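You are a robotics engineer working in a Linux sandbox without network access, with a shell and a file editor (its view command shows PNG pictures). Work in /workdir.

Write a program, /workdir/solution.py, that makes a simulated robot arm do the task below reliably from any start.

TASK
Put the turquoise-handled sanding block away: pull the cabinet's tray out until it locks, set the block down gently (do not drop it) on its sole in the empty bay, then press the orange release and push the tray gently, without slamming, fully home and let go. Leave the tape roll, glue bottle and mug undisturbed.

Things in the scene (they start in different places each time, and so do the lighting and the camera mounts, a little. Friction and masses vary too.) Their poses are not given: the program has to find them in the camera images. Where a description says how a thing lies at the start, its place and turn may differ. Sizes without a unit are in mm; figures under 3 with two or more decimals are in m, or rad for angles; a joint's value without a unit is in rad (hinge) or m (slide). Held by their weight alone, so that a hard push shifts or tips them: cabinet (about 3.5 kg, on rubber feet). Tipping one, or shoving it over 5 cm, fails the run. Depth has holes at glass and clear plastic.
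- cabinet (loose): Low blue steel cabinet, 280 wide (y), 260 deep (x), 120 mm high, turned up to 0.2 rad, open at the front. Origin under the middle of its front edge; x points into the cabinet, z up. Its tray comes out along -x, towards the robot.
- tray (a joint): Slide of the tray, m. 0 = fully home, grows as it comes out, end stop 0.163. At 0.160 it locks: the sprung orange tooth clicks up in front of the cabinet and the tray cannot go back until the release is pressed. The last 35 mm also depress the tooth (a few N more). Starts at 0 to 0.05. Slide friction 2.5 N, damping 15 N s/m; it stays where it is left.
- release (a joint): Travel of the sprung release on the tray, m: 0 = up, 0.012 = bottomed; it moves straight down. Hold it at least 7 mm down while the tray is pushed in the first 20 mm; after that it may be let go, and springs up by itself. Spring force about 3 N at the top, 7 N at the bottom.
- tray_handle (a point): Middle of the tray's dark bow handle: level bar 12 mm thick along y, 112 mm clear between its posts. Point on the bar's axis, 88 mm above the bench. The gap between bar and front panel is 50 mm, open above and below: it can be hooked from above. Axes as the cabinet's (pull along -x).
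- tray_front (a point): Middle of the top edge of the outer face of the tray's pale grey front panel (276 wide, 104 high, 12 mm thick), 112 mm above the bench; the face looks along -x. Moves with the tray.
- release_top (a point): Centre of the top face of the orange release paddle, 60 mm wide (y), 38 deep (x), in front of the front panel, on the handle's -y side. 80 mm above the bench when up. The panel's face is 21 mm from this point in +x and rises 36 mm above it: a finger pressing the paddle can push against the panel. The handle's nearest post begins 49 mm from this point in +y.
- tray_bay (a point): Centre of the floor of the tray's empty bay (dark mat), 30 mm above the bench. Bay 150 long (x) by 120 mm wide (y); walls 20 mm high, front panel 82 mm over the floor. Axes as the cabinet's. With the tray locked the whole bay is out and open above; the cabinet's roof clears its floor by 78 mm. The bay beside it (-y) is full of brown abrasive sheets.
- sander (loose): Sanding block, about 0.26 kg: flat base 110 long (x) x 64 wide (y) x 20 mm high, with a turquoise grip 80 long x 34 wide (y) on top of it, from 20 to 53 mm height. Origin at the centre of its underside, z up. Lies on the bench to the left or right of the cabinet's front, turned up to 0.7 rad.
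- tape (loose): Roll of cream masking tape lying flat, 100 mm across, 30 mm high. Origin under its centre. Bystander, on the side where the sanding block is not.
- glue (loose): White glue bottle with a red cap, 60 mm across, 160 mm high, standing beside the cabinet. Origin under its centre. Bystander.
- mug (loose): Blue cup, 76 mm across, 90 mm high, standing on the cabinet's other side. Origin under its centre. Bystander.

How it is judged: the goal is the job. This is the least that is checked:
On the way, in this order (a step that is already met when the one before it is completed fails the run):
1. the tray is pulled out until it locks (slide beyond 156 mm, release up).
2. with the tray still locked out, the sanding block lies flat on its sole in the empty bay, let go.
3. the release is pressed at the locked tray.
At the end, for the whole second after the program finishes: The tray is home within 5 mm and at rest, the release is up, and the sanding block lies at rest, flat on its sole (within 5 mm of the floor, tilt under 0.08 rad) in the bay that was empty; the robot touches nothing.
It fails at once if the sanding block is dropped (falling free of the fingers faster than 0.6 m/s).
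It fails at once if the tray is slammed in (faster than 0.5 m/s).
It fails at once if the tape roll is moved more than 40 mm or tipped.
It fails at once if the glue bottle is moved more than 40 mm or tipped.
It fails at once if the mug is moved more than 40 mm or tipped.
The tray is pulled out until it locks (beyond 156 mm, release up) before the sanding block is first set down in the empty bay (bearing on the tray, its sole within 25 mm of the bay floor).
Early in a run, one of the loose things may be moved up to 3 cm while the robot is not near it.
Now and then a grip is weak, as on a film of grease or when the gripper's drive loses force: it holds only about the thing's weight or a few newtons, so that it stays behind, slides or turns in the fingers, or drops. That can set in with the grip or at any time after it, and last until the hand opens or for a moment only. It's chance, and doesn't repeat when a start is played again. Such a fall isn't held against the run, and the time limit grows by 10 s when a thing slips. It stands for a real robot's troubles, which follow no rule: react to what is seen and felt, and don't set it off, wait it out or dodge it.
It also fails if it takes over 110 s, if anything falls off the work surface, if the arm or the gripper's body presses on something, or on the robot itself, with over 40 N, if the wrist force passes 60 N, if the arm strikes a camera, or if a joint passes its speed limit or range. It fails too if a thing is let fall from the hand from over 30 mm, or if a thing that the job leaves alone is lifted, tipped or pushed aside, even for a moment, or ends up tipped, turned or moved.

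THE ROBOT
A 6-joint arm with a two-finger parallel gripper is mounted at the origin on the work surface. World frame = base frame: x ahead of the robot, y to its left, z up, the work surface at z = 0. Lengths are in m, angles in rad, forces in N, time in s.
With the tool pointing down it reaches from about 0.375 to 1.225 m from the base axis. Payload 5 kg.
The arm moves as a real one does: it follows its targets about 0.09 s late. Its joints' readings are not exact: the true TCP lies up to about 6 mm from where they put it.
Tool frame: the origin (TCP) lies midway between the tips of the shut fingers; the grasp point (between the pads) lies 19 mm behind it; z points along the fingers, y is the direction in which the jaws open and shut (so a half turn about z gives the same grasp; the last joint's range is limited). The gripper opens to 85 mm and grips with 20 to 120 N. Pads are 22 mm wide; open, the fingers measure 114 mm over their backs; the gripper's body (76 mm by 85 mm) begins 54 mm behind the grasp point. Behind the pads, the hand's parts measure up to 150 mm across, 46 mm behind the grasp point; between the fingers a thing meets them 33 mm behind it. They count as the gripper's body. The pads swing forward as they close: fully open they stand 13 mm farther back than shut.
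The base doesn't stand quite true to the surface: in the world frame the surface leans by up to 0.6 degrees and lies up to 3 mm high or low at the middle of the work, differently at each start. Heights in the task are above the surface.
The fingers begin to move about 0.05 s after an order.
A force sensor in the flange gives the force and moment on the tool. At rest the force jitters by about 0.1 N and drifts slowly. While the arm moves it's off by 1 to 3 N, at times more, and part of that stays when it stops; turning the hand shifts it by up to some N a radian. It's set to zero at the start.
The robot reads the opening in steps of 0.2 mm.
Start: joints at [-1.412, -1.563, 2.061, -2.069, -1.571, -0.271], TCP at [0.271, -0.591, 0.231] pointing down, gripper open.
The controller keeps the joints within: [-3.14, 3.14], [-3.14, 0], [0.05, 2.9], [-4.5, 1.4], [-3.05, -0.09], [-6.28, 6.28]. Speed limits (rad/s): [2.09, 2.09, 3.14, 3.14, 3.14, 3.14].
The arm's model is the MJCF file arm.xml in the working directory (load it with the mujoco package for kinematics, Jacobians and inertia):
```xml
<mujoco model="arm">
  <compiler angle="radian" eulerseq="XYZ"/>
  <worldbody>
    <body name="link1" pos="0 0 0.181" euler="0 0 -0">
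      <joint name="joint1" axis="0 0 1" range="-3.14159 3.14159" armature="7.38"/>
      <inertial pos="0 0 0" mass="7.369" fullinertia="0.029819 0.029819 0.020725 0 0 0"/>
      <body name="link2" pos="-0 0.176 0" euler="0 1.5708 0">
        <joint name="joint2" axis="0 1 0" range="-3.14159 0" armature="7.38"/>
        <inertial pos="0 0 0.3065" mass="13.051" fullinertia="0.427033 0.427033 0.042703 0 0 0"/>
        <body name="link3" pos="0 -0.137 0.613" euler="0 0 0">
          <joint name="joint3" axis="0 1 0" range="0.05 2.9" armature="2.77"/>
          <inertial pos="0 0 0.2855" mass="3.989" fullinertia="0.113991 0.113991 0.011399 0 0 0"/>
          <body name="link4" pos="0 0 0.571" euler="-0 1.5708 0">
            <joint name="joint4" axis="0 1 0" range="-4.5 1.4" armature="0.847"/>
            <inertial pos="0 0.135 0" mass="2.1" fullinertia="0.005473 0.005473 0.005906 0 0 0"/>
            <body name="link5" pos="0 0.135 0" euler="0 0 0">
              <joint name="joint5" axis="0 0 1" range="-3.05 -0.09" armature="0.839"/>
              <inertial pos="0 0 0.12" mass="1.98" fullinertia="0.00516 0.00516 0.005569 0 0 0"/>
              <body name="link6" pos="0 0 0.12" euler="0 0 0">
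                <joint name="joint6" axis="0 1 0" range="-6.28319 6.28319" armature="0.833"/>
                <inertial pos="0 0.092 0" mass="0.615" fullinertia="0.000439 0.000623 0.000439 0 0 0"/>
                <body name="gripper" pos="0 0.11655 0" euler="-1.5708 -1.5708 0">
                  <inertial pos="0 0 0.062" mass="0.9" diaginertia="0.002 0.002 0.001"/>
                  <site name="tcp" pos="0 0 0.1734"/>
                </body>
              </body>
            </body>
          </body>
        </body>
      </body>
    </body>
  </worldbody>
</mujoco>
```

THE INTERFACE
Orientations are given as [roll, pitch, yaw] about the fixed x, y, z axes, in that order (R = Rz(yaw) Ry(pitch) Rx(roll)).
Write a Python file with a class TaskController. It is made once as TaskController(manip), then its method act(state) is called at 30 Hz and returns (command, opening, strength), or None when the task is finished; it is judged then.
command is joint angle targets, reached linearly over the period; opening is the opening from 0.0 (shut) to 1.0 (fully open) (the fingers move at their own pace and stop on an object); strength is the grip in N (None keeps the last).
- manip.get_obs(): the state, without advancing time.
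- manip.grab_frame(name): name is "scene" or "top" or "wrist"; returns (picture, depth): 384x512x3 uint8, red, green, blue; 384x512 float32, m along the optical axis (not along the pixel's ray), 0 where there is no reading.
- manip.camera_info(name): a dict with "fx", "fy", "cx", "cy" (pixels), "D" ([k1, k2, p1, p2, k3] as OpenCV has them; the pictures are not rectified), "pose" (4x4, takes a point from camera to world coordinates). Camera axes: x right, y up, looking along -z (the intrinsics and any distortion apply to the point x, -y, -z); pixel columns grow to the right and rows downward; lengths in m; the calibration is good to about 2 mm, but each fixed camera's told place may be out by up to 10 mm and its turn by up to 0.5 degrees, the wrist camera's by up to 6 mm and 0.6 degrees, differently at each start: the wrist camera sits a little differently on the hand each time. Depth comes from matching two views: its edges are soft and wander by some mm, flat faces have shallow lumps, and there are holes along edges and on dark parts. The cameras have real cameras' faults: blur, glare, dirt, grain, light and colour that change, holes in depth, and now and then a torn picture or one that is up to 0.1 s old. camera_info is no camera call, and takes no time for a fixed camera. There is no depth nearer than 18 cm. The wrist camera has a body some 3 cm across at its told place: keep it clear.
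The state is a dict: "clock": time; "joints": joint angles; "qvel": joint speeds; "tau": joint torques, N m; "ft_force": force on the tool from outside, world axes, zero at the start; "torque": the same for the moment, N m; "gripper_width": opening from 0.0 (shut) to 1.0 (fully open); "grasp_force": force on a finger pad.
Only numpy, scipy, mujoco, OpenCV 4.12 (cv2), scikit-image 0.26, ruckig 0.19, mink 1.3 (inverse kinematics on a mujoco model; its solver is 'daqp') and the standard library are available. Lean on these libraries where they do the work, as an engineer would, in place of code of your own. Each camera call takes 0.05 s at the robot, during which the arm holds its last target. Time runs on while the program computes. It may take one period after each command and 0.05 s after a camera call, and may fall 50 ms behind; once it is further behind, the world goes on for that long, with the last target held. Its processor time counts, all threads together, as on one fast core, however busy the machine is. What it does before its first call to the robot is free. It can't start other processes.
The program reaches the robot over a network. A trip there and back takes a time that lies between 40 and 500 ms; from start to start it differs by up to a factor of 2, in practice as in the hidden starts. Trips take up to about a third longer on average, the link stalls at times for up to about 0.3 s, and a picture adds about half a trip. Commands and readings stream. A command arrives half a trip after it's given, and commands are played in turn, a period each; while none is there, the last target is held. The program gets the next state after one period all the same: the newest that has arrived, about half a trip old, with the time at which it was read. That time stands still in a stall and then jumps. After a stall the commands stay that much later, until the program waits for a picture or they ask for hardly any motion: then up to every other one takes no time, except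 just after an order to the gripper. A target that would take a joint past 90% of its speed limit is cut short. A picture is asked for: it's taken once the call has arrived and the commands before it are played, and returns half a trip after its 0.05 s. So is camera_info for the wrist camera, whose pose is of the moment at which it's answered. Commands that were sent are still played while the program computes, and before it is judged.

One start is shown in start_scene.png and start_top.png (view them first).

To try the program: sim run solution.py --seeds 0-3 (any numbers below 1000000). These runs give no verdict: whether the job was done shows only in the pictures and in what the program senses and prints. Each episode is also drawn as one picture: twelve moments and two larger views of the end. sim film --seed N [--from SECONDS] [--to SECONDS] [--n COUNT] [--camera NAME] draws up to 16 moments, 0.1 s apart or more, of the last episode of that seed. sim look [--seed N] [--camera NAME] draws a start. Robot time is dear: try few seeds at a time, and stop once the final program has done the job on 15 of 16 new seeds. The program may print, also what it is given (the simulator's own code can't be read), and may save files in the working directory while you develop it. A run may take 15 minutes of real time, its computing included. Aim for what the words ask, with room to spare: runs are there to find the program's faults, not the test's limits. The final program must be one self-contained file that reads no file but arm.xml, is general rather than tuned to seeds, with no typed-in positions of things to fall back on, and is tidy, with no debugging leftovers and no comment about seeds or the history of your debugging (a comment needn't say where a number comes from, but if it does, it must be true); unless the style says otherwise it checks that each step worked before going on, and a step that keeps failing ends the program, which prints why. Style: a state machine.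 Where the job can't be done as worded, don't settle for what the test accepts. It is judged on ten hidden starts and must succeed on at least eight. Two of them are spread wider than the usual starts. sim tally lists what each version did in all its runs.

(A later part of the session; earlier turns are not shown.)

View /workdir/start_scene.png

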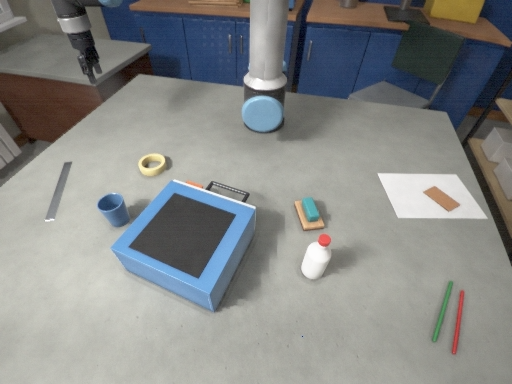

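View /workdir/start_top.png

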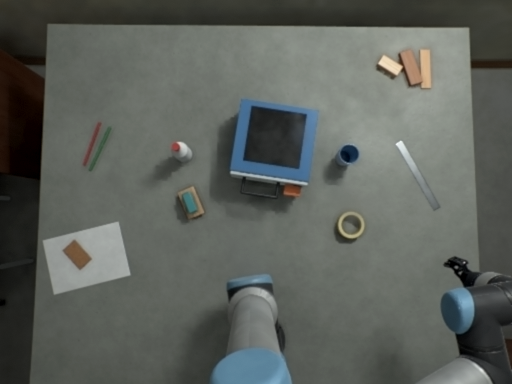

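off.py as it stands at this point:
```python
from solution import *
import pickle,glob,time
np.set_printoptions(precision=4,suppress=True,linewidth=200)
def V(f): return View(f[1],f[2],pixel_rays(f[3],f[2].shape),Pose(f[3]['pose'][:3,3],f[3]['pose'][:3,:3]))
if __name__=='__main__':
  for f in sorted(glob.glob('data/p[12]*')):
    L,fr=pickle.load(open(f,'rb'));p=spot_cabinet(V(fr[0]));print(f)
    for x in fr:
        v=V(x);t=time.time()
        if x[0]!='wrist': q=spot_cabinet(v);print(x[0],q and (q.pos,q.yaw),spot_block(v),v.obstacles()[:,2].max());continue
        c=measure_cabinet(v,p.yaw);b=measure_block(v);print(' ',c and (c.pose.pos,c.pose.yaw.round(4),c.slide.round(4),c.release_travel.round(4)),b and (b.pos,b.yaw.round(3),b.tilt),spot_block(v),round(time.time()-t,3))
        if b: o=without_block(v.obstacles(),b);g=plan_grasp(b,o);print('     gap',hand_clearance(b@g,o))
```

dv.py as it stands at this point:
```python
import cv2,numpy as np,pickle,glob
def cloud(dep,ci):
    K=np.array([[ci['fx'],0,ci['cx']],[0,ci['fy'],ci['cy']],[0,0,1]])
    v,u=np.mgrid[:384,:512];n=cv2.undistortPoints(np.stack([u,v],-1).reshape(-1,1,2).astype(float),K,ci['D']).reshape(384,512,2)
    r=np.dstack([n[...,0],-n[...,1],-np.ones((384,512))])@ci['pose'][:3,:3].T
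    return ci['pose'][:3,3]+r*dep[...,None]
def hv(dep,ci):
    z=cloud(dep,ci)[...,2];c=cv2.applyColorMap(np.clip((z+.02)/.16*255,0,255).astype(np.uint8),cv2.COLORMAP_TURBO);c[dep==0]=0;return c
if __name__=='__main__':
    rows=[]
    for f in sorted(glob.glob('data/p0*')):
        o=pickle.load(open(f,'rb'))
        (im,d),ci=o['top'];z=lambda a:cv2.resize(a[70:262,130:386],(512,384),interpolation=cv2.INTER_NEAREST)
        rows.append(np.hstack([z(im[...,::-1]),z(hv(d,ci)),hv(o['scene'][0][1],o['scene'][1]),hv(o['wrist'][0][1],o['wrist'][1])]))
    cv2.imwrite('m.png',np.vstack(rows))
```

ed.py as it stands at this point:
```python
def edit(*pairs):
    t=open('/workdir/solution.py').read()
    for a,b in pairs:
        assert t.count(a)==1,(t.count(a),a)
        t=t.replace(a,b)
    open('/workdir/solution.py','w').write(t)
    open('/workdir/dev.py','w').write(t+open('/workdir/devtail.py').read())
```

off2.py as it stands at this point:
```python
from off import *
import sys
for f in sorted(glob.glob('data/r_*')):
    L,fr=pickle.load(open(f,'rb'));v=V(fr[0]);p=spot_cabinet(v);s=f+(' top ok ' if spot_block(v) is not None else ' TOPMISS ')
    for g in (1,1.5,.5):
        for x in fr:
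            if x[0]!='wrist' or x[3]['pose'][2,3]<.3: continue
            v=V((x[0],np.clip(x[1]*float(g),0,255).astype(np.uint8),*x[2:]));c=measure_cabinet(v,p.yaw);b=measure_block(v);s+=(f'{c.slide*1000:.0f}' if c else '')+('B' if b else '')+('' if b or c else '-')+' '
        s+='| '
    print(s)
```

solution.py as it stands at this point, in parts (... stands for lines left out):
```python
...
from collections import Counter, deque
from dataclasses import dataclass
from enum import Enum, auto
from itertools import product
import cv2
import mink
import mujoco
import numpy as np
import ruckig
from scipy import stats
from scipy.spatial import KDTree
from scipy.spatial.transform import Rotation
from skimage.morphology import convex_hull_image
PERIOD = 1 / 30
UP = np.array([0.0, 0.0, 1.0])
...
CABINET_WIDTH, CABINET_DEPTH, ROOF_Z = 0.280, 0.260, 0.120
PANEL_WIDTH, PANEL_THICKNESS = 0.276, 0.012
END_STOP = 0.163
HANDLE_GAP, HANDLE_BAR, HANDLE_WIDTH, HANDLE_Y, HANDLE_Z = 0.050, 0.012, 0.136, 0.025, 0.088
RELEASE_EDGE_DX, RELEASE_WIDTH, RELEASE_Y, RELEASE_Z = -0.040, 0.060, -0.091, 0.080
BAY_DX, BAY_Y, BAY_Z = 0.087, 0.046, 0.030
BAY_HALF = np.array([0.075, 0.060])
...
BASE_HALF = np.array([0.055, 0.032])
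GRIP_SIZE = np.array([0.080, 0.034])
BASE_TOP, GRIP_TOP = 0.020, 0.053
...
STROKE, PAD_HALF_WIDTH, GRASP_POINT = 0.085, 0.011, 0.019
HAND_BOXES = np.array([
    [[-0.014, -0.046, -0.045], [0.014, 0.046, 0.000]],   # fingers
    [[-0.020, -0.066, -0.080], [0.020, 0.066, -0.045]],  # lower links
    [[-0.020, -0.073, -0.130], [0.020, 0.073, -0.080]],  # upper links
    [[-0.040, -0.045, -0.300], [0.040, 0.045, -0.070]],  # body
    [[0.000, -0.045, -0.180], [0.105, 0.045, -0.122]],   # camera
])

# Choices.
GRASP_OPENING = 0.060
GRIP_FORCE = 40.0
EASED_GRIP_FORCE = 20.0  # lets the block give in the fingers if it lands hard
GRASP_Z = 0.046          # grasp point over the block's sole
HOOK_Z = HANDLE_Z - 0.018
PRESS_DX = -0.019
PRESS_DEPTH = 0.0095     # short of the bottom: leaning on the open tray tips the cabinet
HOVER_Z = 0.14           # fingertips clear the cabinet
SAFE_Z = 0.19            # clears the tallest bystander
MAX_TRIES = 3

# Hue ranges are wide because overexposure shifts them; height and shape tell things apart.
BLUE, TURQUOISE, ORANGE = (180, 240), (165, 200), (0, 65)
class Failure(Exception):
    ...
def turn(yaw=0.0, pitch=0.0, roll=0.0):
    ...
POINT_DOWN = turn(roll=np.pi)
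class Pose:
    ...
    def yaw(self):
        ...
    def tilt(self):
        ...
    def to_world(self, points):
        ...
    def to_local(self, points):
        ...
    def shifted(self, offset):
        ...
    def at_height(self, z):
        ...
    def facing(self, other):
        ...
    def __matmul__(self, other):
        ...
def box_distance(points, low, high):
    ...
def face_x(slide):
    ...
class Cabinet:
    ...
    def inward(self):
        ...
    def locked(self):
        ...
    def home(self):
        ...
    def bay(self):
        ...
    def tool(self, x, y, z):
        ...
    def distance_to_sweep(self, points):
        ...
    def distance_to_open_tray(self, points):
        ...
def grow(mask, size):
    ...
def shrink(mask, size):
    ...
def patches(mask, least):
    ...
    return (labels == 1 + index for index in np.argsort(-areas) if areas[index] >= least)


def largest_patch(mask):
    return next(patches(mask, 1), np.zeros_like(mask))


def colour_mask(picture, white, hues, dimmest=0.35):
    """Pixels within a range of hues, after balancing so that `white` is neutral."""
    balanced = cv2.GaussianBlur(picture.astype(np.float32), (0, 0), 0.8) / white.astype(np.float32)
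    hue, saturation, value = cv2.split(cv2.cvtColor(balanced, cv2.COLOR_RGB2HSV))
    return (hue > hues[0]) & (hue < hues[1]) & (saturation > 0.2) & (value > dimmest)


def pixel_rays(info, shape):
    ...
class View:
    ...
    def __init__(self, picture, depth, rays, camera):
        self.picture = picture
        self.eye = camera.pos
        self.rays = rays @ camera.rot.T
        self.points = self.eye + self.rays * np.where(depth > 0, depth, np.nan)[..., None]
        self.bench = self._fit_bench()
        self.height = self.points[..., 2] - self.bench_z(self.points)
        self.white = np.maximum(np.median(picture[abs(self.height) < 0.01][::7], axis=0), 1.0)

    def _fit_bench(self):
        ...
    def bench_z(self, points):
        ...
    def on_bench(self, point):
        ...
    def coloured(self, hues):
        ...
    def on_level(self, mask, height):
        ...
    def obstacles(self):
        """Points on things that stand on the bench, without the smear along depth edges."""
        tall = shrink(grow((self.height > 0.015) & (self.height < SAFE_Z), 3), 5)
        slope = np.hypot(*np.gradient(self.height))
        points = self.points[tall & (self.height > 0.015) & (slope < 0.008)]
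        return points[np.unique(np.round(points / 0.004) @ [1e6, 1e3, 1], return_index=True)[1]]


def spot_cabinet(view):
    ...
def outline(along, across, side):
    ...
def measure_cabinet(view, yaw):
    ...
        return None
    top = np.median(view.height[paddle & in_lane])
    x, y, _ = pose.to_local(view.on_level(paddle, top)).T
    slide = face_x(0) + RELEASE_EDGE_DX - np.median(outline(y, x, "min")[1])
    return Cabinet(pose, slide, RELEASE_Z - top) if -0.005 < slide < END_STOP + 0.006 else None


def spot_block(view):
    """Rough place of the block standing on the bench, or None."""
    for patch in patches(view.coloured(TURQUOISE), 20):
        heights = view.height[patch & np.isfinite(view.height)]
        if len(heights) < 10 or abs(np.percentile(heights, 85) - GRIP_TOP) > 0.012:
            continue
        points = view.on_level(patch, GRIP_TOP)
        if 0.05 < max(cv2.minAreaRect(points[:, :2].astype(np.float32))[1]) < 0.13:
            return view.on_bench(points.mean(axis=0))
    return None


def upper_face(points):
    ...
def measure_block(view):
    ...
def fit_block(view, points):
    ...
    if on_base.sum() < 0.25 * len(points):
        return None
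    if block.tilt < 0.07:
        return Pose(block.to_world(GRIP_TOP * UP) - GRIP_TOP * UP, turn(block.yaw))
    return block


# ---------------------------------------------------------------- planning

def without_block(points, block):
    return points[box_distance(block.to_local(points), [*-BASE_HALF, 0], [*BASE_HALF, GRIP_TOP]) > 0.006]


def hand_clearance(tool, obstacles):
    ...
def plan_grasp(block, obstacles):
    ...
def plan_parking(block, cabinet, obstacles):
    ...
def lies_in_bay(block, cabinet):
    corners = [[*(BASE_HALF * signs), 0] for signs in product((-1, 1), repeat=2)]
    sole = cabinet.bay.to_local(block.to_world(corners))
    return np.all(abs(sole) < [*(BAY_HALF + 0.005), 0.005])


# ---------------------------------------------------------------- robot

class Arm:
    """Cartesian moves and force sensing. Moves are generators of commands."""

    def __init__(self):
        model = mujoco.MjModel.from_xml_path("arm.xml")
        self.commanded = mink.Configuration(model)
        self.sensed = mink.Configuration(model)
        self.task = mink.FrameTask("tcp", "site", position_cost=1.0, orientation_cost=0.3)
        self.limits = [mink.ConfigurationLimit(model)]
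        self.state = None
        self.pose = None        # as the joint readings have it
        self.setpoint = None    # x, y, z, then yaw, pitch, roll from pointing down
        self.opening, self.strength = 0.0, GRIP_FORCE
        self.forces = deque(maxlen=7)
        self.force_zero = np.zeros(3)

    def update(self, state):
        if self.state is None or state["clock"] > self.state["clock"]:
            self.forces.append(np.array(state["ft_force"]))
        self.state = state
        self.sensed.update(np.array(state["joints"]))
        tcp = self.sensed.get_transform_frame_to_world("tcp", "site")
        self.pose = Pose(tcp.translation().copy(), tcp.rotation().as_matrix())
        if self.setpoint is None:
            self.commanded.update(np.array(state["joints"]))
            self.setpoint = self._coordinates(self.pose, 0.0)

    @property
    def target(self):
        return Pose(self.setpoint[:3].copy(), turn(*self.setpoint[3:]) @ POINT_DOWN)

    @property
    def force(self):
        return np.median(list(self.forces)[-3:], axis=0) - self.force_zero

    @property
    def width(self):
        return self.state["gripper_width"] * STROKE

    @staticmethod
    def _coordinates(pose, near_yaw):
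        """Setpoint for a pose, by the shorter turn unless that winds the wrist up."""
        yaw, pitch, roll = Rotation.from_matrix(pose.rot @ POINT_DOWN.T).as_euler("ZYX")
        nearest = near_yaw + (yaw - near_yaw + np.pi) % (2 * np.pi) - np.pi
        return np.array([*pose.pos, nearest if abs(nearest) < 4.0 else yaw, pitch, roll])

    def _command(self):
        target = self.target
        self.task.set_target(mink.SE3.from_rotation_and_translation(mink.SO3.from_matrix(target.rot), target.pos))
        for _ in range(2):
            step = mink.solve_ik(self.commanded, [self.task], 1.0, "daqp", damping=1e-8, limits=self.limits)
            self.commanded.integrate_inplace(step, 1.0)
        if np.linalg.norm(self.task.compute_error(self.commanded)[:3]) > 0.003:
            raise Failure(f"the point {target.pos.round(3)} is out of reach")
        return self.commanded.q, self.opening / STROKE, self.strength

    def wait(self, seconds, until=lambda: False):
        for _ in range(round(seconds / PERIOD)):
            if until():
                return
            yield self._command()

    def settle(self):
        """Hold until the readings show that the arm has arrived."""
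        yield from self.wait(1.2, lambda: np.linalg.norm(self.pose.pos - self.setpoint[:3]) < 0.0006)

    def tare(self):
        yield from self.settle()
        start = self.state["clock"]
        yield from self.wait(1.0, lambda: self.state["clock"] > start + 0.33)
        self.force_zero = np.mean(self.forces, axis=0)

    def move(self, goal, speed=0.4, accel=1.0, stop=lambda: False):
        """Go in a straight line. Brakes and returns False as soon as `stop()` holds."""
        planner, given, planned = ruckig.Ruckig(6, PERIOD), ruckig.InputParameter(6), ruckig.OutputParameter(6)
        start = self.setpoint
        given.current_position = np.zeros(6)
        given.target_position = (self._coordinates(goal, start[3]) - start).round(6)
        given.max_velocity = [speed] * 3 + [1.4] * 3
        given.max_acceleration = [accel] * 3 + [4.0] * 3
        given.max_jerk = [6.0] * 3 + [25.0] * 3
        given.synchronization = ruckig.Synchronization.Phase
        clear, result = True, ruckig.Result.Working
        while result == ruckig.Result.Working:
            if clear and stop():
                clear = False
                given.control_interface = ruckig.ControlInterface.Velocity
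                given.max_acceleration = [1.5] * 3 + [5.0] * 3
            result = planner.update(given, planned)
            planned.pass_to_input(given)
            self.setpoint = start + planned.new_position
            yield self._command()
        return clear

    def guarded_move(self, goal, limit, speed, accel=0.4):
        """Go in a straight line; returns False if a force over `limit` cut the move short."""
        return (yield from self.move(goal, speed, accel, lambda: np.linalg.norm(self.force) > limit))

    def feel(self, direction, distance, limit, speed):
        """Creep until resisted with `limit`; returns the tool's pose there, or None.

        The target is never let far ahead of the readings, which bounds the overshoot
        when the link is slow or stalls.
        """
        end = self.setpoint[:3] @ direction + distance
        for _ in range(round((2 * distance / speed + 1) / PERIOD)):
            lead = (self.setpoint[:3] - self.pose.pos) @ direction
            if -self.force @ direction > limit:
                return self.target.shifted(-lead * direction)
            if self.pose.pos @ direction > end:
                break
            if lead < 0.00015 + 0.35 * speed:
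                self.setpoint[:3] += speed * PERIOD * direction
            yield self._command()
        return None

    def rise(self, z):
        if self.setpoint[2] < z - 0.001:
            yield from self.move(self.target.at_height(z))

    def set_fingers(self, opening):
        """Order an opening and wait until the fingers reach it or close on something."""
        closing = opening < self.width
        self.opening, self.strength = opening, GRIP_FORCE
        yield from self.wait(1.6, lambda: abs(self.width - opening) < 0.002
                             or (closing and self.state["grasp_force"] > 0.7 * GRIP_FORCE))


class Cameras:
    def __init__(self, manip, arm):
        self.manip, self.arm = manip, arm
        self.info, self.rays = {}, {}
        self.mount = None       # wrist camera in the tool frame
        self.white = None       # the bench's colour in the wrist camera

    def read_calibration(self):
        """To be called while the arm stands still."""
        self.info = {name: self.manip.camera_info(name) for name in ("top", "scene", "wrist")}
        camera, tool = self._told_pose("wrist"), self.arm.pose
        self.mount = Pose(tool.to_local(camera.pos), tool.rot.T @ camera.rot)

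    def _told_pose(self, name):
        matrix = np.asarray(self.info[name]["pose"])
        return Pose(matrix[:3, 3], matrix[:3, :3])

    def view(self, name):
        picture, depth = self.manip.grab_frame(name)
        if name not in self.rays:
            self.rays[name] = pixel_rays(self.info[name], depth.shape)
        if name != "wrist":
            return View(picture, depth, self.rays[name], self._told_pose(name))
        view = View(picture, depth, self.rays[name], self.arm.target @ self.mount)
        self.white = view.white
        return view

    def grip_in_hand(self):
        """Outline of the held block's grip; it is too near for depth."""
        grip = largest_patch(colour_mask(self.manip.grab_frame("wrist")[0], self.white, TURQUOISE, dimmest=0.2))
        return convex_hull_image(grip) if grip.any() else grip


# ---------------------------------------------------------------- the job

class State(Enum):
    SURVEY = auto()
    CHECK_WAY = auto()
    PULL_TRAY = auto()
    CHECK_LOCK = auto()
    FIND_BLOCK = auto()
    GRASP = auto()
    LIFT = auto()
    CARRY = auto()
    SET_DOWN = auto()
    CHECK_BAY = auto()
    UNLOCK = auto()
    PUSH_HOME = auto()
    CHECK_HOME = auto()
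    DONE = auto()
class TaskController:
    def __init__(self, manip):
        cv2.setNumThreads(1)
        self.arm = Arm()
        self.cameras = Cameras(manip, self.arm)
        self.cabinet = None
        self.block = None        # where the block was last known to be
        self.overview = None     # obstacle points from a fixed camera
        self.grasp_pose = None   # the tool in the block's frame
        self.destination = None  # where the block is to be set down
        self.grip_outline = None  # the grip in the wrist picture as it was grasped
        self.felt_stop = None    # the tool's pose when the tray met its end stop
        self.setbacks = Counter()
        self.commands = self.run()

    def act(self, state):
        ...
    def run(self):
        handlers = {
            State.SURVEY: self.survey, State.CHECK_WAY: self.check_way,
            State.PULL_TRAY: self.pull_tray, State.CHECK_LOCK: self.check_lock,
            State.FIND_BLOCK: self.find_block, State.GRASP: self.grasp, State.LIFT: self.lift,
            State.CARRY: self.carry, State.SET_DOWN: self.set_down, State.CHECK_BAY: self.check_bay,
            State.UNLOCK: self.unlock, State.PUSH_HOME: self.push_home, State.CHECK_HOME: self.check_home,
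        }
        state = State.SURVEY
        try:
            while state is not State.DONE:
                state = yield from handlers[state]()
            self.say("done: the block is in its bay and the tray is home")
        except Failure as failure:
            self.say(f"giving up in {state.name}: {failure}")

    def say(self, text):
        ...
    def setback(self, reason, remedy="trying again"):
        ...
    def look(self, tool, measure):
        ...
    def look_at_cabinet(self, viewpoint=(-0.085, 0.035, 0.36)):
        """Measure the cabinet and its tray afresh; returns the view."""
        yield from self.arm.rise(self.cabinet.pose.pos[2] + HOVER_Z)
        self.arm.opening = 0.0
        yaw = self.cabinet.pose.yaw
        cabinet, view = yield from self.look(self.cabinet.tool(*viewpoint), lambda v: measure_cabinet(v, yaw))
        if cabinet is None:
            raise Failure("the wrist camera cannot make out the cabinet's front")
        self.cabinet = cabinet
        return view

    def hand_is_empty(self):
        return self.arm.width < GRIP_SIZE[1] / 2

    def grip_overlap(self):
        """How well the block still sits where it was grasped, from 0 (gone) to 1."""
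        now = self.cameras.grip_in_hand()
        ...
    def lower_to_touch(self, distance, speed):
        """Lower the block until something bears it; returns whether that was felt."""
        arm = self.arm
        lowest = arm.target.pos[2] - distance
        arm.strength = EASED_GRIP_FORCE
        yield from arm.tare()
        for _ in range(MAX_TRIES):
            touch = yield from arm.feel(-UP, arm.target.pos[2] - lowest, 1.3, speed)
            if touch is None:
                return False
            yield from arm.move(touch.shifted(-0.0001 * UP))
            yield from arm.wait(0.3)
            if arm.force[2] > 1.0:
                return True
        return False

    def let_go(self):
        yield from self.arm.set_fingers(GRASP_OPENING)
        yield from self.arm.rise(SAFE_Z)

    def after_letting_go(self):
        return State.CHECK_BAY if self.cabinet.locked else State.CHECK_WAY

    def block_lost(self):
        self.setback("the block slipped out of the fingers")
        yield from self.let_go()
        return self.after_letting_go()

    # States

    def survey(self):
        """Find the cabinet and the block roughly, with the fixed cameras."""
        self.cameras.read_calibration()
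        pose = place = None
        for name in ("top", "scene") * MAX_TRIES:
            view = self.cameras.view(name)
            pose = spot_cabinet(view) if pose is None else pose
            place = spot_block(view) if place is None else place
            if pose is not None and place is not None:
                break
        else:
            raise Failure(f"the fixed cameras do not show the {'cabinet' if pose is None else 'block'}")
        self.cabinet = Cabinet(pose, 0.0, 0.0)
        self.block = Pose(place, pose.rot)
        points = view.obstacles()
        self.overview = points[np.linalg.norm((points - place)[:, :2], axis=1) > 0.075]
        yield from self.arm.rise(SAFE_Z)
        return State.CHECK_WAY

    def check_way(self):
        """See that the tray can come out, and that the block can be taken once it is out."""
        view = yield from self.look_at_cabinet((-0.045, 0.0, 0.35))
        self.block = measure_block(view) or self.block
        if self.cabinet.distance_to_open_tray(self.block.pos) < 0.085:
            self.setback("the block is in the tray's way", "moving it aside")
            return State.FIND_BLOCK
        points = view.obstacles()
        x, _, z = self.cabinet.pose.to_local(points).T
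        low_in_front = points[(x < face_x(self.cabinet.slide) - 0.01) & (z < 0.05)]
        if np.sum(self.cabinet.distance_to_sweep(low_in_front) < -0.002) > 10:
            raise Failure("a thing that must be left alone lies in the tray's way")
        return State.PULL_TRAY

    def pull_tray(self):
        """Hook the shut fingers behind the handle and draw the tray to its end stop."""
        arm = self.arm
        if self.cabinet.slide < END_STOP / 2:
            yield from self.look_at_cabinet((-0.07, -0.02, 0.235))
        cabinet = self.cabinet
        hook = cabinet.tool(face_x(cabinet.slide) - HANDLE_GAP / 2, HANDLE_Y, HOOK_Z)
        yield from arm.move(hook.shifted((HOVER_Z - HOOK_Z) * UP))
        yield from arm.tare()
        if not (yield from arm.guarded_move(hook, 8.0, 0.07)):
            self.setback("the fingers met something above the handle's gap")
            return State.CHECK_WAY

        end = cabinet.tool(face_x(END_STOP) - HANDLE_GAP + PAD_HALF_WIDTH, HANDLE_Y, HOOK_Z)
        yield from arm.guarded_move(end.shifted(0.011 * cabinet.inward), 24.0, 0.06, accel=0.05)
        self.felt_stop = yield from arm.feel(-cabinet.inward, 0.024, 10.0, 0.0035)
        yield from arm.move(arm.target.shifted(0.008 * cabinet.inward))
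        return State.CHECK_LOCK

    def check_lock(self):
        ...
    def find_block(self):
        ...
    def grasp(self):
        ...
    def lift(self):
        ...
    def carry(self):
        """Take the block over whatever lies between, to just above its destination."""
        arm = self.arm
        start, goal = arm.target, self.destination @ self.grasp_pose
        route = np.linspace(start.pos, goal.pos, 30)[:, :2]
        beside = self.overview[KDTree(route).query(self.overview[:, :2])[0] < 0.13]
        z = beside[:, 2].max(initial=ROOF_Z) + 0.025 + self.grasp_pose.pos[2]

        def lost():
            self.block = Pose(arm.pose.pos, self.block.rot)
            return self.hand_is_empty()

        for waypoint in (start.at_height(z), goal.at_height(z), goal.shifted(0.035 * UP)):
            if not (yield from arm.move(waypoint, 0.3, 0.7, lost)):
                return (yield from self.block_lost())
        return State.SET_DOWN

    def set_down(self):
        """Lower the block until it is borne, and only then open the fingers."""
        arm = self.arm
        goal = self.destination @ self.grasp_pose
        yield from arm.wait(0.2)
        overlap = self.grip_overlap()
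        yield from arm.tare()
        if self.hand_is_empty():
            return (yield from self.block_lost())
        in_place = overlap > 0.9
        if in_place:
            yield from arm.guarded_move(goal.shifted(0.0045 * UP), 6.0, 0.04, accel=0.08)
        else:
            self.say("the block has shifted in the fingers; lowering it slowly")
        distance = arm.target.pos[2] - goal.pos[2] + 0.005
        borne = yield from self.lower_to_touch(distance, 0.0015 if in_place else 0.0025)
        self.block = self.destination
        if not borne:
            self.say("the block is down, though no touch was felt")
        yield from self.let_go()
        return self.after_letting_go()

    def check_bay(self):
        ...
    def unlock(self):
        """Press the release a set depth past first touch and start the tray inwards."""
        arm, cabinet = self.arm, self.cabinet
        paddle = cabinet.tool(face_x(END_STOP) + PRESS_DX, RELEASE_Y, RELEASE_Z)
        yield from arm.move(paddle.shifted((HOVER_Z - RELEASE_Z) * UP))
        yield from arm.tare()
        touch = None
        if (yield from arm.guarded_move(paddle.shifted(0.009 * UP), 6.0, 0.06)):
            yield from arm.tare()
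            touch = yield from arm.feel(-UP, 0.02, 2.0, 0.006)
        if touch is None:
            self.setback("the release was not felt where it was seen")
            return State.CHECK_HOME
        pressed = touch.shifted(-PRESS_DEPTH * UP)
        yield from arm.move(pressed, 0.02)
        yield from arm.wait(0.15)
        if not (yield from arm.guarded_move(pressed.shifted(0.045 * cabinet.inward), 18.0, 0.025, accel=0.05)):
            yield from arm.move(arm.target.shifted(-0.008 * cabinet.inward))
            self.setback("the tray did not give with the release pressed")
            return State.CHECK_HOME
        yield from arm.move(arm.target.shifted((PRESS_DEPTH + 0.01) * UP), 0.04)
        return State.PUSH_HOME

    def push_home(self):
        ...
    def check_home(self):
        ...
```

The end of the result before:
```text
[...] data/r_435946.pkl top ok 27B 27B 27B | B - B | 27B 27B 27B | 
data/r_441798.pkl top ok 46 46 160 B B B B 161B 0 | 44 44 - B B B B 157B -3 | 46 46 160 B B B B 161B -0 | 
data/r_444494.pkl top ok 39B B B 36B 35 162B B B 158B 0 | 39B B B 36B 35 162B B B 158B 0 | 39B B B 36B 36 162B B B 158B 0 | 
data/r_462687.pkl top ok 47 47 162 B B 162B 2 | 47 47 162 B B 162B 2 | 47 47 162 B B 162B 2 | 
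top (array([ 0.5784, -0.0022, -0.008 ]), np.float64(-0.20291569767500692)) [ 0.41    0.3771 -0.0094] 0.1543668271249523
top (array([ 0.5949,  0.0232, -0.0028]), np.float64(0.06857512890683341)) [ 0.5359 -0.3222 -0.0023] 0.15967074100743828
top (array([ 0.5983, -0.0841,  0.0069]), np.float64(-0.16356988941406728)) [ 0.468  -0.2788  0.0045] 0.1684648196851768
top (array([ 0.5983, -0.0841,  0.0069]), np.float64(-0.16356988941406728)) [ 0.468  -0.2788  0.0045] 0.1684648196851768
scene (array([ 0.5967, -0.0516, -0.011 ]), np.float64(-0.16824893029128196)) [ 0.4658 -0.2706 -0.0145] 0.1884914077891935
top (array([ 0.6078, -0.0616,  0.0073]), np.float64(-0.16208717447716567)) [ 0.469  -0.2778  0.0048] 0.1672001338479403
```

```bash
cd /workdir; sim run dev.py --seeds 24,80,37,95,200-203 > o.txt; grep -vE "^ +(cab|blk) \(|drawn" o.txt
```

```text
seed 24: ran (80.53 s)
  peaks (forces smoothed over 0.04 s; joint_speed as a share of its limit): {'wrist_N': 18.11, 'joint_speed': 0.44}
  printed:
    [  3.0 s] the block is in the tray's way; moving it aside
       grasp [-0.0064  0.      0.0278] [-0.9553  0.     -0.2955] 0.0231
       overlap 0.995 14378 0.0331 39.9
       overlap 0.986 14378 0.0331 39.9
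       feel 18.0-19.0 (0.0014, array([-0.1259,  0.2581,  0.0316]))
       feel 31.7-37.0 (0.0157, array([-0.2187,  0.025 ,  0.07  ]))
       cab None
    [ 40.6 s] the tray is locked out
       grasp [ 0.    -0.     0.027] [1. 0. 0.] 0.0597
       overlap 0.997 17727 0.0331 40.0
       overlap 0.976 17727 0.0331 40.2
       feel 54.6-57.4 (0.004, array([-0.0845,  0.046 ,  0.0575]))
       cab None
    [ 61.5 s] the block lies in the bay
       feel 65.2-67.2 (0.0106, array([-0.194 , -0.091 ,  0.0784]))
       feel 74.2-76.4 (0.0032, array([-0.0238, -0.091 ,  0.0884]))
    [ 78.9 s] done: the block is in its bay and the tray is home
       /workdir/data/r_435946.pkl
seed 80: ran (88.03 s)
  peaks (forces smoothed over 0.04 s; joint_speed as a share of its limit): {'wrist_N': 25.9, 'joint_speed': 0.63}
  printed:
    [  2.6 s] the block is in the tray's way; moving it aside
       grasp [ 0.    -0.     0.027] [1. 0. 0.] inf
       overlap 0.902 16770 0.0327 47.0
       feel 11.3-12.7 (0.0023, array([-0.2344, -0.187 ,  0.0322]))
       feel 13.2-13.5 (0.0001, array([-0.2344, -0.187 ,  0.032 ]))
    [ 15.3 s] the block slipped as it was lifted; trying again
       overlap 0.988 16709 0.0331 39.9
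       overlap 0.963 16709 0.0331 39.9
       feel 26.4-29.3 (0.0041, array([-0.2317, -0.2445,  0.0245]))
       feel 29.8-30.0 (0.0001, array([-0.2317, -0.2445,  0.0243]))
       feel 30.4-30.6 (0.0001, array([-0.2317, -0.2445,  0.0241]))
       feel 42.3-46.3 (0.0117, array([-0.2147,  0.025 ,  0.07  ]))
    [ 48.8 s] the tray is locked out
       grasp [ 0.    -0.     0.027] [1. 0. 0.] 0.034
       overlap 0.995 16696 0.0331 39.9
       overlap 0.925 16696 0.0331 39.9
       feel 63.5-65.3 (0.0024, array([-0.0883,  0.046 ,  0.0591]))
    [ 68.4 s] the block lies in the bay
       feel 72.0-74.5 (0.013, array([-0.194, -0.091,  0.076]))
       feel 81.4-83.8 (0.004, array([-0.023, -0.091,  0.086]))
    [ 86.3 s] done: the block is in its bay and the tray is home
       /workdir/data/r_437391.pkl
seed 37: ran (67.76 s)
  peaks (forces smoothed over 0.04 s; joint_speed as a share of its limit): {'wrist_N': 22.26, 'joint_speed': 0.44}
  printed:
       feel 10.9-14.7 (0.0099, array([-0.2129,  0.025 ,  0.07  ]))
    [ 17.2 s] the tray is locked out
       grasp [ 0.    -0.     0.027] [1. 0. 0.] 0.1181
       overlap 0.999 16321 0.0331 39.9
       overlap 0.0 16321 0.0331 40.0
    [ 30.4 s] the block has shifted in the fingers; lowering it slowly
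       feel 30.8-45.4 (0.0358, array([-0.0851,  0.046 ,  0.0562]))
    [ 48.3 s] the block lies in the bay
       feel 52.3-53.8 (0.0076, array([-0.194 , -0.091 ,  0.0814]))
       feel 60.7-63.6 (0.0045, array([-0.0225, -0.091 ,  0.0914]))
    [ 66.0 s] done: the block is in its bay and the tray is home
       /workdir/data/r_437676.pkl
seed 95: ran (54.25 s)
  peaks (forces smoothed over 0.04 s; joint_speed as a share of its limit): {'wrist_N': 20.92, 'joint_speed': 0.43}
  printed:
       feel 10.6-14.1 (0.0095, array([-0.2125,  0.025 ,  0.07  ]))
       blk None
    [ 16.6 s] the tray is locked out
       grasp [ 0.    -0.     0.027] [1. 0. 0.] inf
       overlap 0.994 17233 0.0331 39.9
       overlap 0.942 17233 0.0331 39.9
       feel 31.1-32.4 (0.0016, array([-0.088 ,  0.046 ,  0.0599]))
    [ 35.4 s] the block lies in the bay
       feel 38.9-40.1 (0.0054, array([-0.194 , -0.091 ,  0.0836]))
       feel 47.0-50.2 (0.0052, array([-0.0218, -0.091 ,  0.0936]))
    [ 52.6 s] done: the block is in its bay and the tray is home
       /workdir/data/r_432385.pkl
seed 200: ran (59.73 s)
  peaks (forces smoothed over 0.04 s; joint_speed as a share of its limit): {'wrist_N': 20.63, 'joint_speed': 0.53}
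  printed:
       blk None
       feel 11.1-15.9 (0.0119, array([-0.2149,  0.025 ,  0.07  ]))
       blk None
    [ 18.4 s] the tray is locked out
       grasp [ 0.    -0.     0.027] [1. 0. 0.] inf
       overlap 0.982 16758 0.0331 40.0
       overlap 0.954 16758 0.0331 40.0
       feel 34.6-37.6 (0.0043, array([-0.0857,  0.046 ,  0.0572]))
    [ 40.7 s] the block lies in the bay
       feel 44.5-46.4 (0.0093, array([-0.194 , -0.091 ,  0.0797]))
       feel 53.2-55.5 (0.003, array([-0.024 , -0.091 ,  0.0897]))
    [ 58.0 s] done: the block is in its bay and the tray is home
       /workdir/data/r_437971.pkl
seed 201: ran (56.6 s)
  peaks (forces smoothed over 0.04 s; joint_speed as a share of its limit): {'wrist_N': 22.93, 'joint_speed': 0.45}
  printed:
       blk None
       feel 10.7-14.3 (0.0104, array([-0.2134,  0.025 ,  0.07  ]))
       blk None
    [ 16.9 s] the tray is locked out
       grasp [ 0.    -0.     0.027] [1. 0. 0.] 0.0189
       overlap 0.997 16194 0.0331 40.0
       overlap 0.963 16194 0.0331 40.1
       feel 31.4-33.8 (0.0033, array([-0.0867,  0.046 ,  0.0582]))
    [ 36.9 s] the block lies in the bay
       feel 40.5-42.4 (0.009, array([-0.194, -0.091,  0.08 ]))
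       feel 49.3-52.5 (0.0049, array([-0.0221, -0.091 ,  0.09  ]))
    [ 54.9 s] done: the block is in its bay and the tray is home
       /workdir/data/r_438185.pkl
seed 202: ran (55.59 s)
  peaks (forces smoothed over 0.04 s; joint_speed as a share of its limit): {'wrist_N': 19.07, 'joint_speed': 0.44}
  printed:
       blk None
       feel 11.1-13.8 (0.0067, array([-0.2097,  0.025 ,  0.07  ]))
       blk None
    [ 16.4 s] the tray is locked out
       grasp [ 0.    -0.     0.027] [1. 0. 0.] inf
       overlap 0.997 17573 0.0331 40.6
       overlap 0.924 17573 0.0331 40.6
       feel 31.8-33.8 (0.0029, array([-0.0878,  0.046 ,  0.0586]))
    [ 36.8 s] the block lies in the bay
       feel 40.3-41.7 (0.0073, array([-0.194 , -0.091 ,  0.0817]))
       feel 48.6-51.5 (0.0047, array([-0.0223, -0.091 ,  0.0917]))
    [ 54.0 s] done: the block is in its bay and the tray is home
       /workdir/data/r_445074.pkl
seed 203: ran (54.83 s)
  peaks (forces smoothed over 0.04 s; joint_speed as a share of its limit): {'wrist_N': 21.01, 'joint_speed': 0.47}
  printed:
       blk None
       feel 11.0-14.6 (0.0094, array([-0.2124,  0.025 ,  0.07  ]))
       blk None
    [ 17.1 s] the tray is locked out
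       grasp [ 0.    -0.     0.027] [1. 0. 0.] inf
       overlap 0.997 17414 0.0334 40.0
       overlap 0.909 17414 0.0334 40.1
       feel 32.6-34.5 (0.0026, array([-0.0884,  0.046 ,  0.0589]))
    [ 37.6 s] the block lies in the bay
       feel 41.4-41.8 (0.0009, array([-0.194 , -0.091 ,  0.0881]))
       feel 48.6-50.7 (0.0028, array([-0.0242, -0.091 ,  0.0981]))
    [ 53.1 s] done: the block is in its bay and the tray is home
       /workdir/data/r_458388.pkl
8 run
```

```bash
cd /workdir; grep -A28 "^seed 203" o.txt | grep -E "cab|blk \("; cat > t6.py <<'E'
from off import *
from dv import hv
R=[]
for n in('437676','458388','445074','437391'):
    L,fr=pickle.load(open(f'data/r_{n}.pkl','rb'));r=[]
    for f in fr[1:]:
        if f[3]['pose'][2,3]>.3: w=V(f).white;continue
        m=colour_mask(f[1],w,TURQUOISE,.2);g=largest_patch(m);im=f[1][...,::-1].copy()
        for M,c in((m,(0,255,255)),(convex_hull_image(g),(0,0,255))): cv2.drawContours(im,cv2.findContours(M.astype(np.uint8),cv2.RETR_LIST,1)[0],-1,c)
        r.append(im)
    R.append(np.vstack([r[-3],r[-1]]))
L,fr=pickle.load(open(f'data/r_435946.pkl','rb'));f=[f for f in fr if 38<f[3]['t']<41][0];v=V(f)
x=np.hstack([f[1][...,::-1],hv(*f[2:]),np.dstack([v.coloured(BLUE),v.coloured(TURQUOISE),v.coloured(ORANGE)]).astype(np.uint8)*255,f[1]*0])
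cv2.imwrite('m.png',np.vstack([np.hstack(R),x]))
E
python3 t6.py
```

View /workdir/m.png

```text
       cab (array([ 0.6546, -0.0271, -0.0086]), -0.1066, 0.0142, -0.0011)
       cab (array([ 0.655 , -0.0271, -0.0072]), -0.1068, 0.0152, -0.0009)
       cab (array([ 0.6542, -0.0278, -0.0087]), -0.0964, 0.1634, -0.0008)
       blk (array([ 0.3502, -0.3432, -0.0082]), -1.065, 0.0, 'bay', array([-0.1865, -0.3892, -0.0294]))
       blk (array([ 0.3484, -0.3437, -0.006 ]), 2.06, 0.0, 'bay', array([-0.1882, -0.3898, -0.0272]))
       cab (array([ 0.6575, -0.0283, -0.0087]), -0.0967, 0.1642, -0.0012)
       blk (array([0.5734, 0.0265, 0.0217]), -0.089, 0.0, 'bay', array([0.0002, 0.0005, 0.0004]))
       cab (array([ 0.6579, -0.0281, -0.0087]), -0.1052, -0.0001, -0.0009)
```

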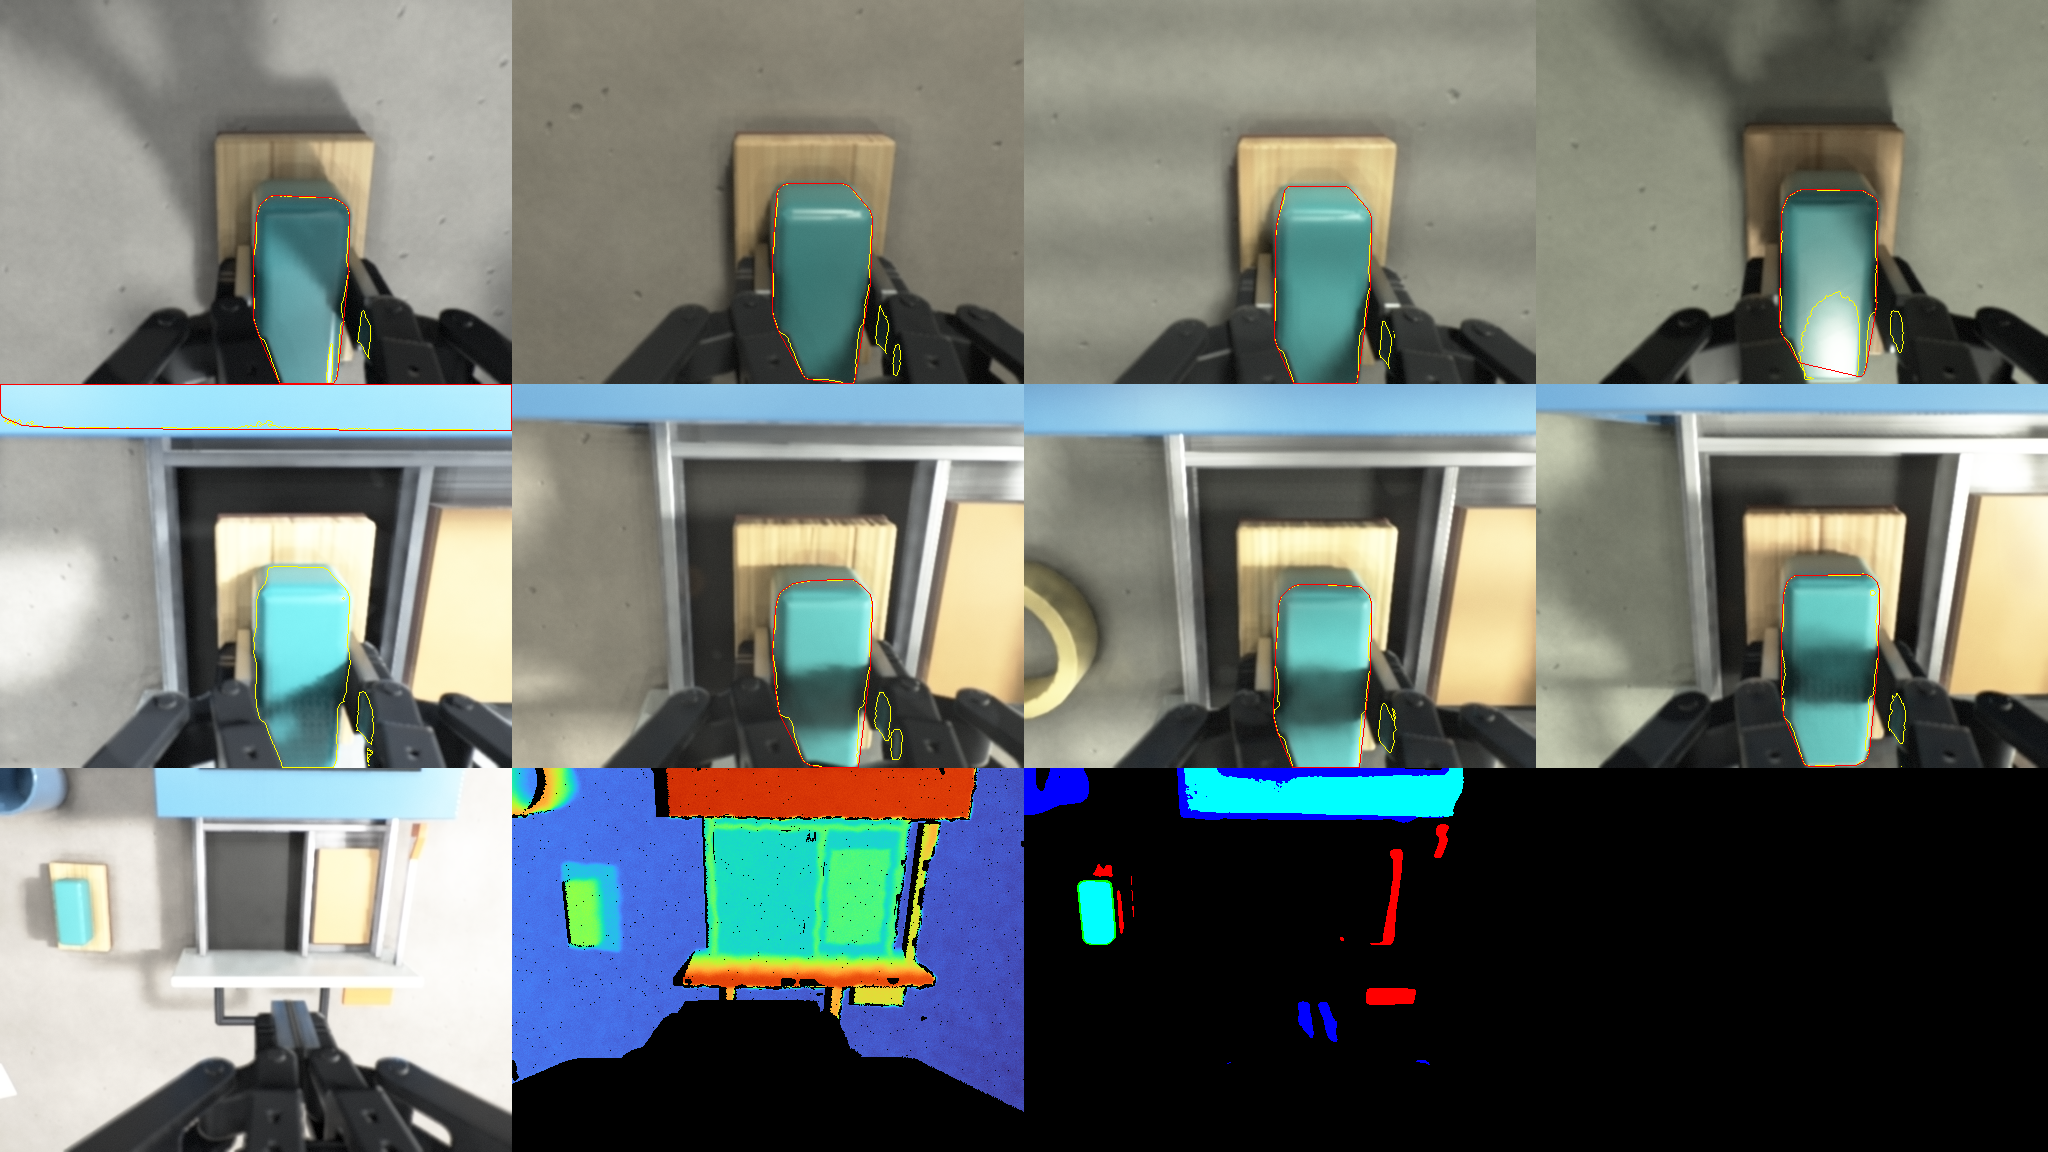

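```bash
cd /workdir; python3 - <<'E'
from ed import edit
t=open('solution.py').read()
def between(a,b): i=t.index(a);return t[i:t.index(b,i)]
edit(
(between("    in_lane = ","def spot_block"),'''    in_lane = (abs(y - RELEASE_Y) < 0.018) & (x < 0) & (abs(view.height - RELEASE_Z + 0.005) < 0.011)
    flat = in_lane & (view.slope < 0.0015)
    for paddle in patches((view.coloured(ORANGE) & grow(in_lane, 11)) | shrink(flat, 3), 150):
        if (paddle & flat).sum() < 80:
            continue
        top = np.median(view.height[paddle & flat])
        x, y, _ = pose.to_local(view.on_level(paddle, top)).T
        slide = face_x(0) + RELEASE_EDGE_DX - np.median(outline(y, x, "min")[1])
        if -0.005 < slide < END_STOP + 0.006:
            return Cabinet(pose, slide, RELEASE_Z - top)
    return None


'''),
("        slope = np.hypot(*np.gradient(self.height))\n",""),("(slope < 0.008)","(self.slope < 0.008)"),
("        self.white = np.maximum(","        self.slope = np.hypot(*np.gradient(self.height))  # per pixel\n        self.white = np.maximum("),
(between('''        """Outline of the held block''',"\n\n# ---"),'''        return held_grip(self.manip.grab_frame("wrist")[0], self.white)
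'''),
("# ---------------------------------------------------------------- planning",'''def held_grip(picture, white):
    """Mask of the grip between the fingers, where it is too near for depth.

    Its sides mirror the wooden base and look green, so green counts too.
    """
    mask = colour_mask(picture, white, (85, TURQUOISE[1]), palest=0.1, dimmest=0.2)
    mask[:len(mask) // 3] = False
    grip = largest_patch(shrink(mask, 7))
    return convex_hull_image(grip) if grip.any() else grip


# ---------------------------------------------------------------- planning'''),
("hues, dimmest=0.35):","hues, palest=0.2, dimmest=0.35):"),("(saturation > 0.2)","(saturation > palest)"),
(between("        for _ in range(MAX_TRIES):\n            touch","    def let_go"),'''        while arm.target.pos[2] > lowest:
            touch = yield from arm.feel(-UP, arm.target.pos[2] - lowest, 1.3, speed)
            if touch is None:
                break
            yield from arm.move(touch.shifted(-0.0002 * UP))
            yield from arm.wait(0.3)
            if arm.force[2] > 1.0:
                return True
        return False

'''),
("    PULL_TRAY = auto()","    GAUGE_HEIGHT = auto()\n    PULL_TRAY = auto()"),
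("State.CHECK_WAY: self.check_way,\n","State.CHECK_WAY: self.check_way, State.GAUGE_HEIGHT: self.gauge_height,\n"),
("        self.felt_stop = None ","        self.bench_z = None      # the bench's height under the cabinet, once felt\n        self.felt_stop = None "),
("        self.cabinet = cabinet\n","        if self.bench_z is not None:\n            cabinet.pose = cabinet.pose.at_height(self.bench_z)\n        self.cabinet = cabinet\n"),
(between("        if self.cabinet.distance_to_open_tray(self.block.pos)","    def pull_tray"),'''        points = view.obstacles()
        x, _, z = self.cabinet.pose.to_local(points).T
        others = np.linalg.norm((points - self.block.pos)[:, :2], axis=1) > 0.09
        in_front = points[others & (x < face_x(self.cabinet.slide) - 0.01) & (z < 0.05)]
        if np.sum(self.cabinet.distance_to_sweep(in_front) < -0.002) > 10:
            raise Failure("a thing that must be left alone lies in the tray's way")
        return State.GAUGE_HEIGHT if self.bench_z is None else self.clear_or_pull()

    def gauge_height(self):
        """Touch the sprung release lightly, to learn the height error of the wrist camera."""
        yield from self.look_at_cabinet((-0.07, -0.02, 0.235))
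        touch = yield from self.touch_release(self.cabinet.slide, 0.014, 0.008)
        if touch is None:
            return State.CHECK_WAY
        error = self.cabinet.pose.to_local(touch.pos)[2] - RELEASE_Z
        self.cameras.mount = self.cameras.mount.shifted([0, 0, -error])
        self.cabinet.pose = self.cabinet.pose.shifted(error * UP)
        self.bench_z = self.cabinet.pose.pos[2]
        yield from self.arm.rise(self.bench_z + HOVER_Z)
        return self.clear_or_pull()

'''),
(between("        arm = self.arm\n        if self.cabinet.slide <","        hook = "),"        arm, cabinet = self.arm, self.cabinet\n"),
("    def hand_is_empty",'''    def clear_or_pull(self):
        """The block is moved first if the open tray would hit it or leave the hand no room."""
        if self.cabinet.distance_to_open_tray(self.block.pos) > 0.085:
            return State.PULL_TRAY
        self.setback("the block is in the tray's way", "moving it aside")
        return State.FIND_BLOCK

    def touch_release(self, slide, margin, speed):
        """Feel for the release's top within `margin` of its height; returns the tool's pose or None."""
        arm = self.arm
        paddle = self.cabinet.tool(face_x(slide) + PRESS_DX, RELEASE_Y, RELEASE_Z)
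        yield from arm.move(paddle.shifted((HOVER_Z - RELEASE_Z) * UP))
        yield from arm.tare()
        touch = None
        if (yield from arm.guarded_move(paddle.shifted(margin * UP), 7.0, 0.06)):
            yield from arm.tare()
            touch = yield from arm.feel(-UP, 2 * margin, 2.0, speed)
        if touch is None:
            self.setback("the release was not felt where it was seen")
        return touch

    def hand_is_empty'''),
(between("        paddle = cabinet.tool(face_x(END_STOP)","        pressed = "),'''        touch = yield from self.touch_release(END_STOP, 0.007, 0.006)
        if touch is None:
            return State.CHECK_HOME
'''),
('"""See that the tray can come out, and that the block can be taken once it is out."""','"""Measure the cabinet and see what lies in front of it."""'),
("PRESS_DX = -0.019","PRESS_DX = -0.023"),("0.045 * cabinet.inward","0.048 * cabinet.inward"),
("goal.shifted(0.0045 * UP)","goal.shifted(0.006 * UP)"),
(between("\n        def lost():","        for waypoint"),""),("0.3, 0.7, lost)","0.3, 0.7, self.hand_is_empty)"),
("    def block_lost(self):\n","    def block_lost(self):\n        self.block = Pose(self.arm.pose.pos, self.block.rot)\n"),
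)
E
cat > t7.py <<'E'
from off import *
for n in sorted(glob.glob('data/r_*')):
    L,fr=pickle.load(open(n,'rb'));r=[];ref=None
    for f in fr[1:]:
        if f[0]!='wrist': continue
        if f[3]['pose'][2,3]>.3: last=f;ref=None;continue
        if ref is None: w=V(last).white;ref=held_grip(f[1],w);continue
        m=held_grip(f[1],w);r.append(round(float((m&ref).sum()/(m|ref).sum()),3))
    print(n,r)
E
python3 t7.py; sed -i 's/(1,1.5,.5)/(1,1.3)/' off2.py; python3 off2.py
```

```text
data/r_423639.pkl [0.833, 0.986, 0.98]
data/r_431151.pkl [0.99, 0.927]
data/r_432385.pkl [0.993, 0.974]
data/r_435946.pkl [0.998, 0.995, 0.993, 0.965]
data/r_437391.pkl [0.882, 0.949, 0.949, 0.961, 0.86]
data/r_437676.pkl [0.997, 0.947]
data/r_437971.pkl [0.986, 0.967]
data/r_438185.pkl [0.994, 0.946]
data/r_441798.pkl [0.998, 0.958]
data/r_444494.pkl [0.994, 0.986, 0.987, 0.943]
data/r_445074.pkl [0.997, 0.925]
data/r_458388.pkl [0.993, 0.943]
data/r_462687.pkl [0.989, 0.898]
data/r_423639.pkl top ok 8B 7 161B B B B 161B 0 | 8B 7 160B B B B 161B 0 | 
data/r_431151.pkl top ok 22 22 162 B B 159B -1 | 22 22 162 B B 159B -1 | 
data/r_432385.pkl top ok 20B 20 163 B B 162B -0 | 20B 20 163 B B 162B -0 | 
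data/r_435946.pkl top ok 27B B B 28B 27 B 159B B B B 160B -1 | B B B B 25 B B B B B B - | 
data/r_437391.pkl top ok 30B B B B 29B 29B 163B B B 162B -0 | 30B B B B 29B 29B 163B B B 162B -0 | 
data/r_437676.pkl top ok 14B 14 160B B B 160B -1 | 14B 14 159B B B 160B -1 | 
data/r_437971.pkl top ok 28 27 161 B B 161B -1 | 27 24 155 B B 156B -0 | 
data/r_438185.pkl top ok 34 35 162 B B 162B 1 | 34 35 162 B B 162B 1 | 
data/r_441798.pkl top ok 46 46 160 B B B B 161B 0 | 44 44 158 B B B B 159B -1 | 
data/r_444494.pkl top ok 39B B B 36B 35 162B B B 158B 0 | 39B B B 36B 35 162B B B 159B 0 | 
data/r_445074.pkl top ok 14 14 163 B B 162B 0 | 14 14 163 B B 162B 0 | 
data/r_458388.pkl top ok 14 15 163 B B 164B -0 | 14 15 163 B B 164B -0 | 
data/r_462687.pkl top ok 47 47 162 B B 162B 2 | 47 47 162 B B 162B 2 |
```

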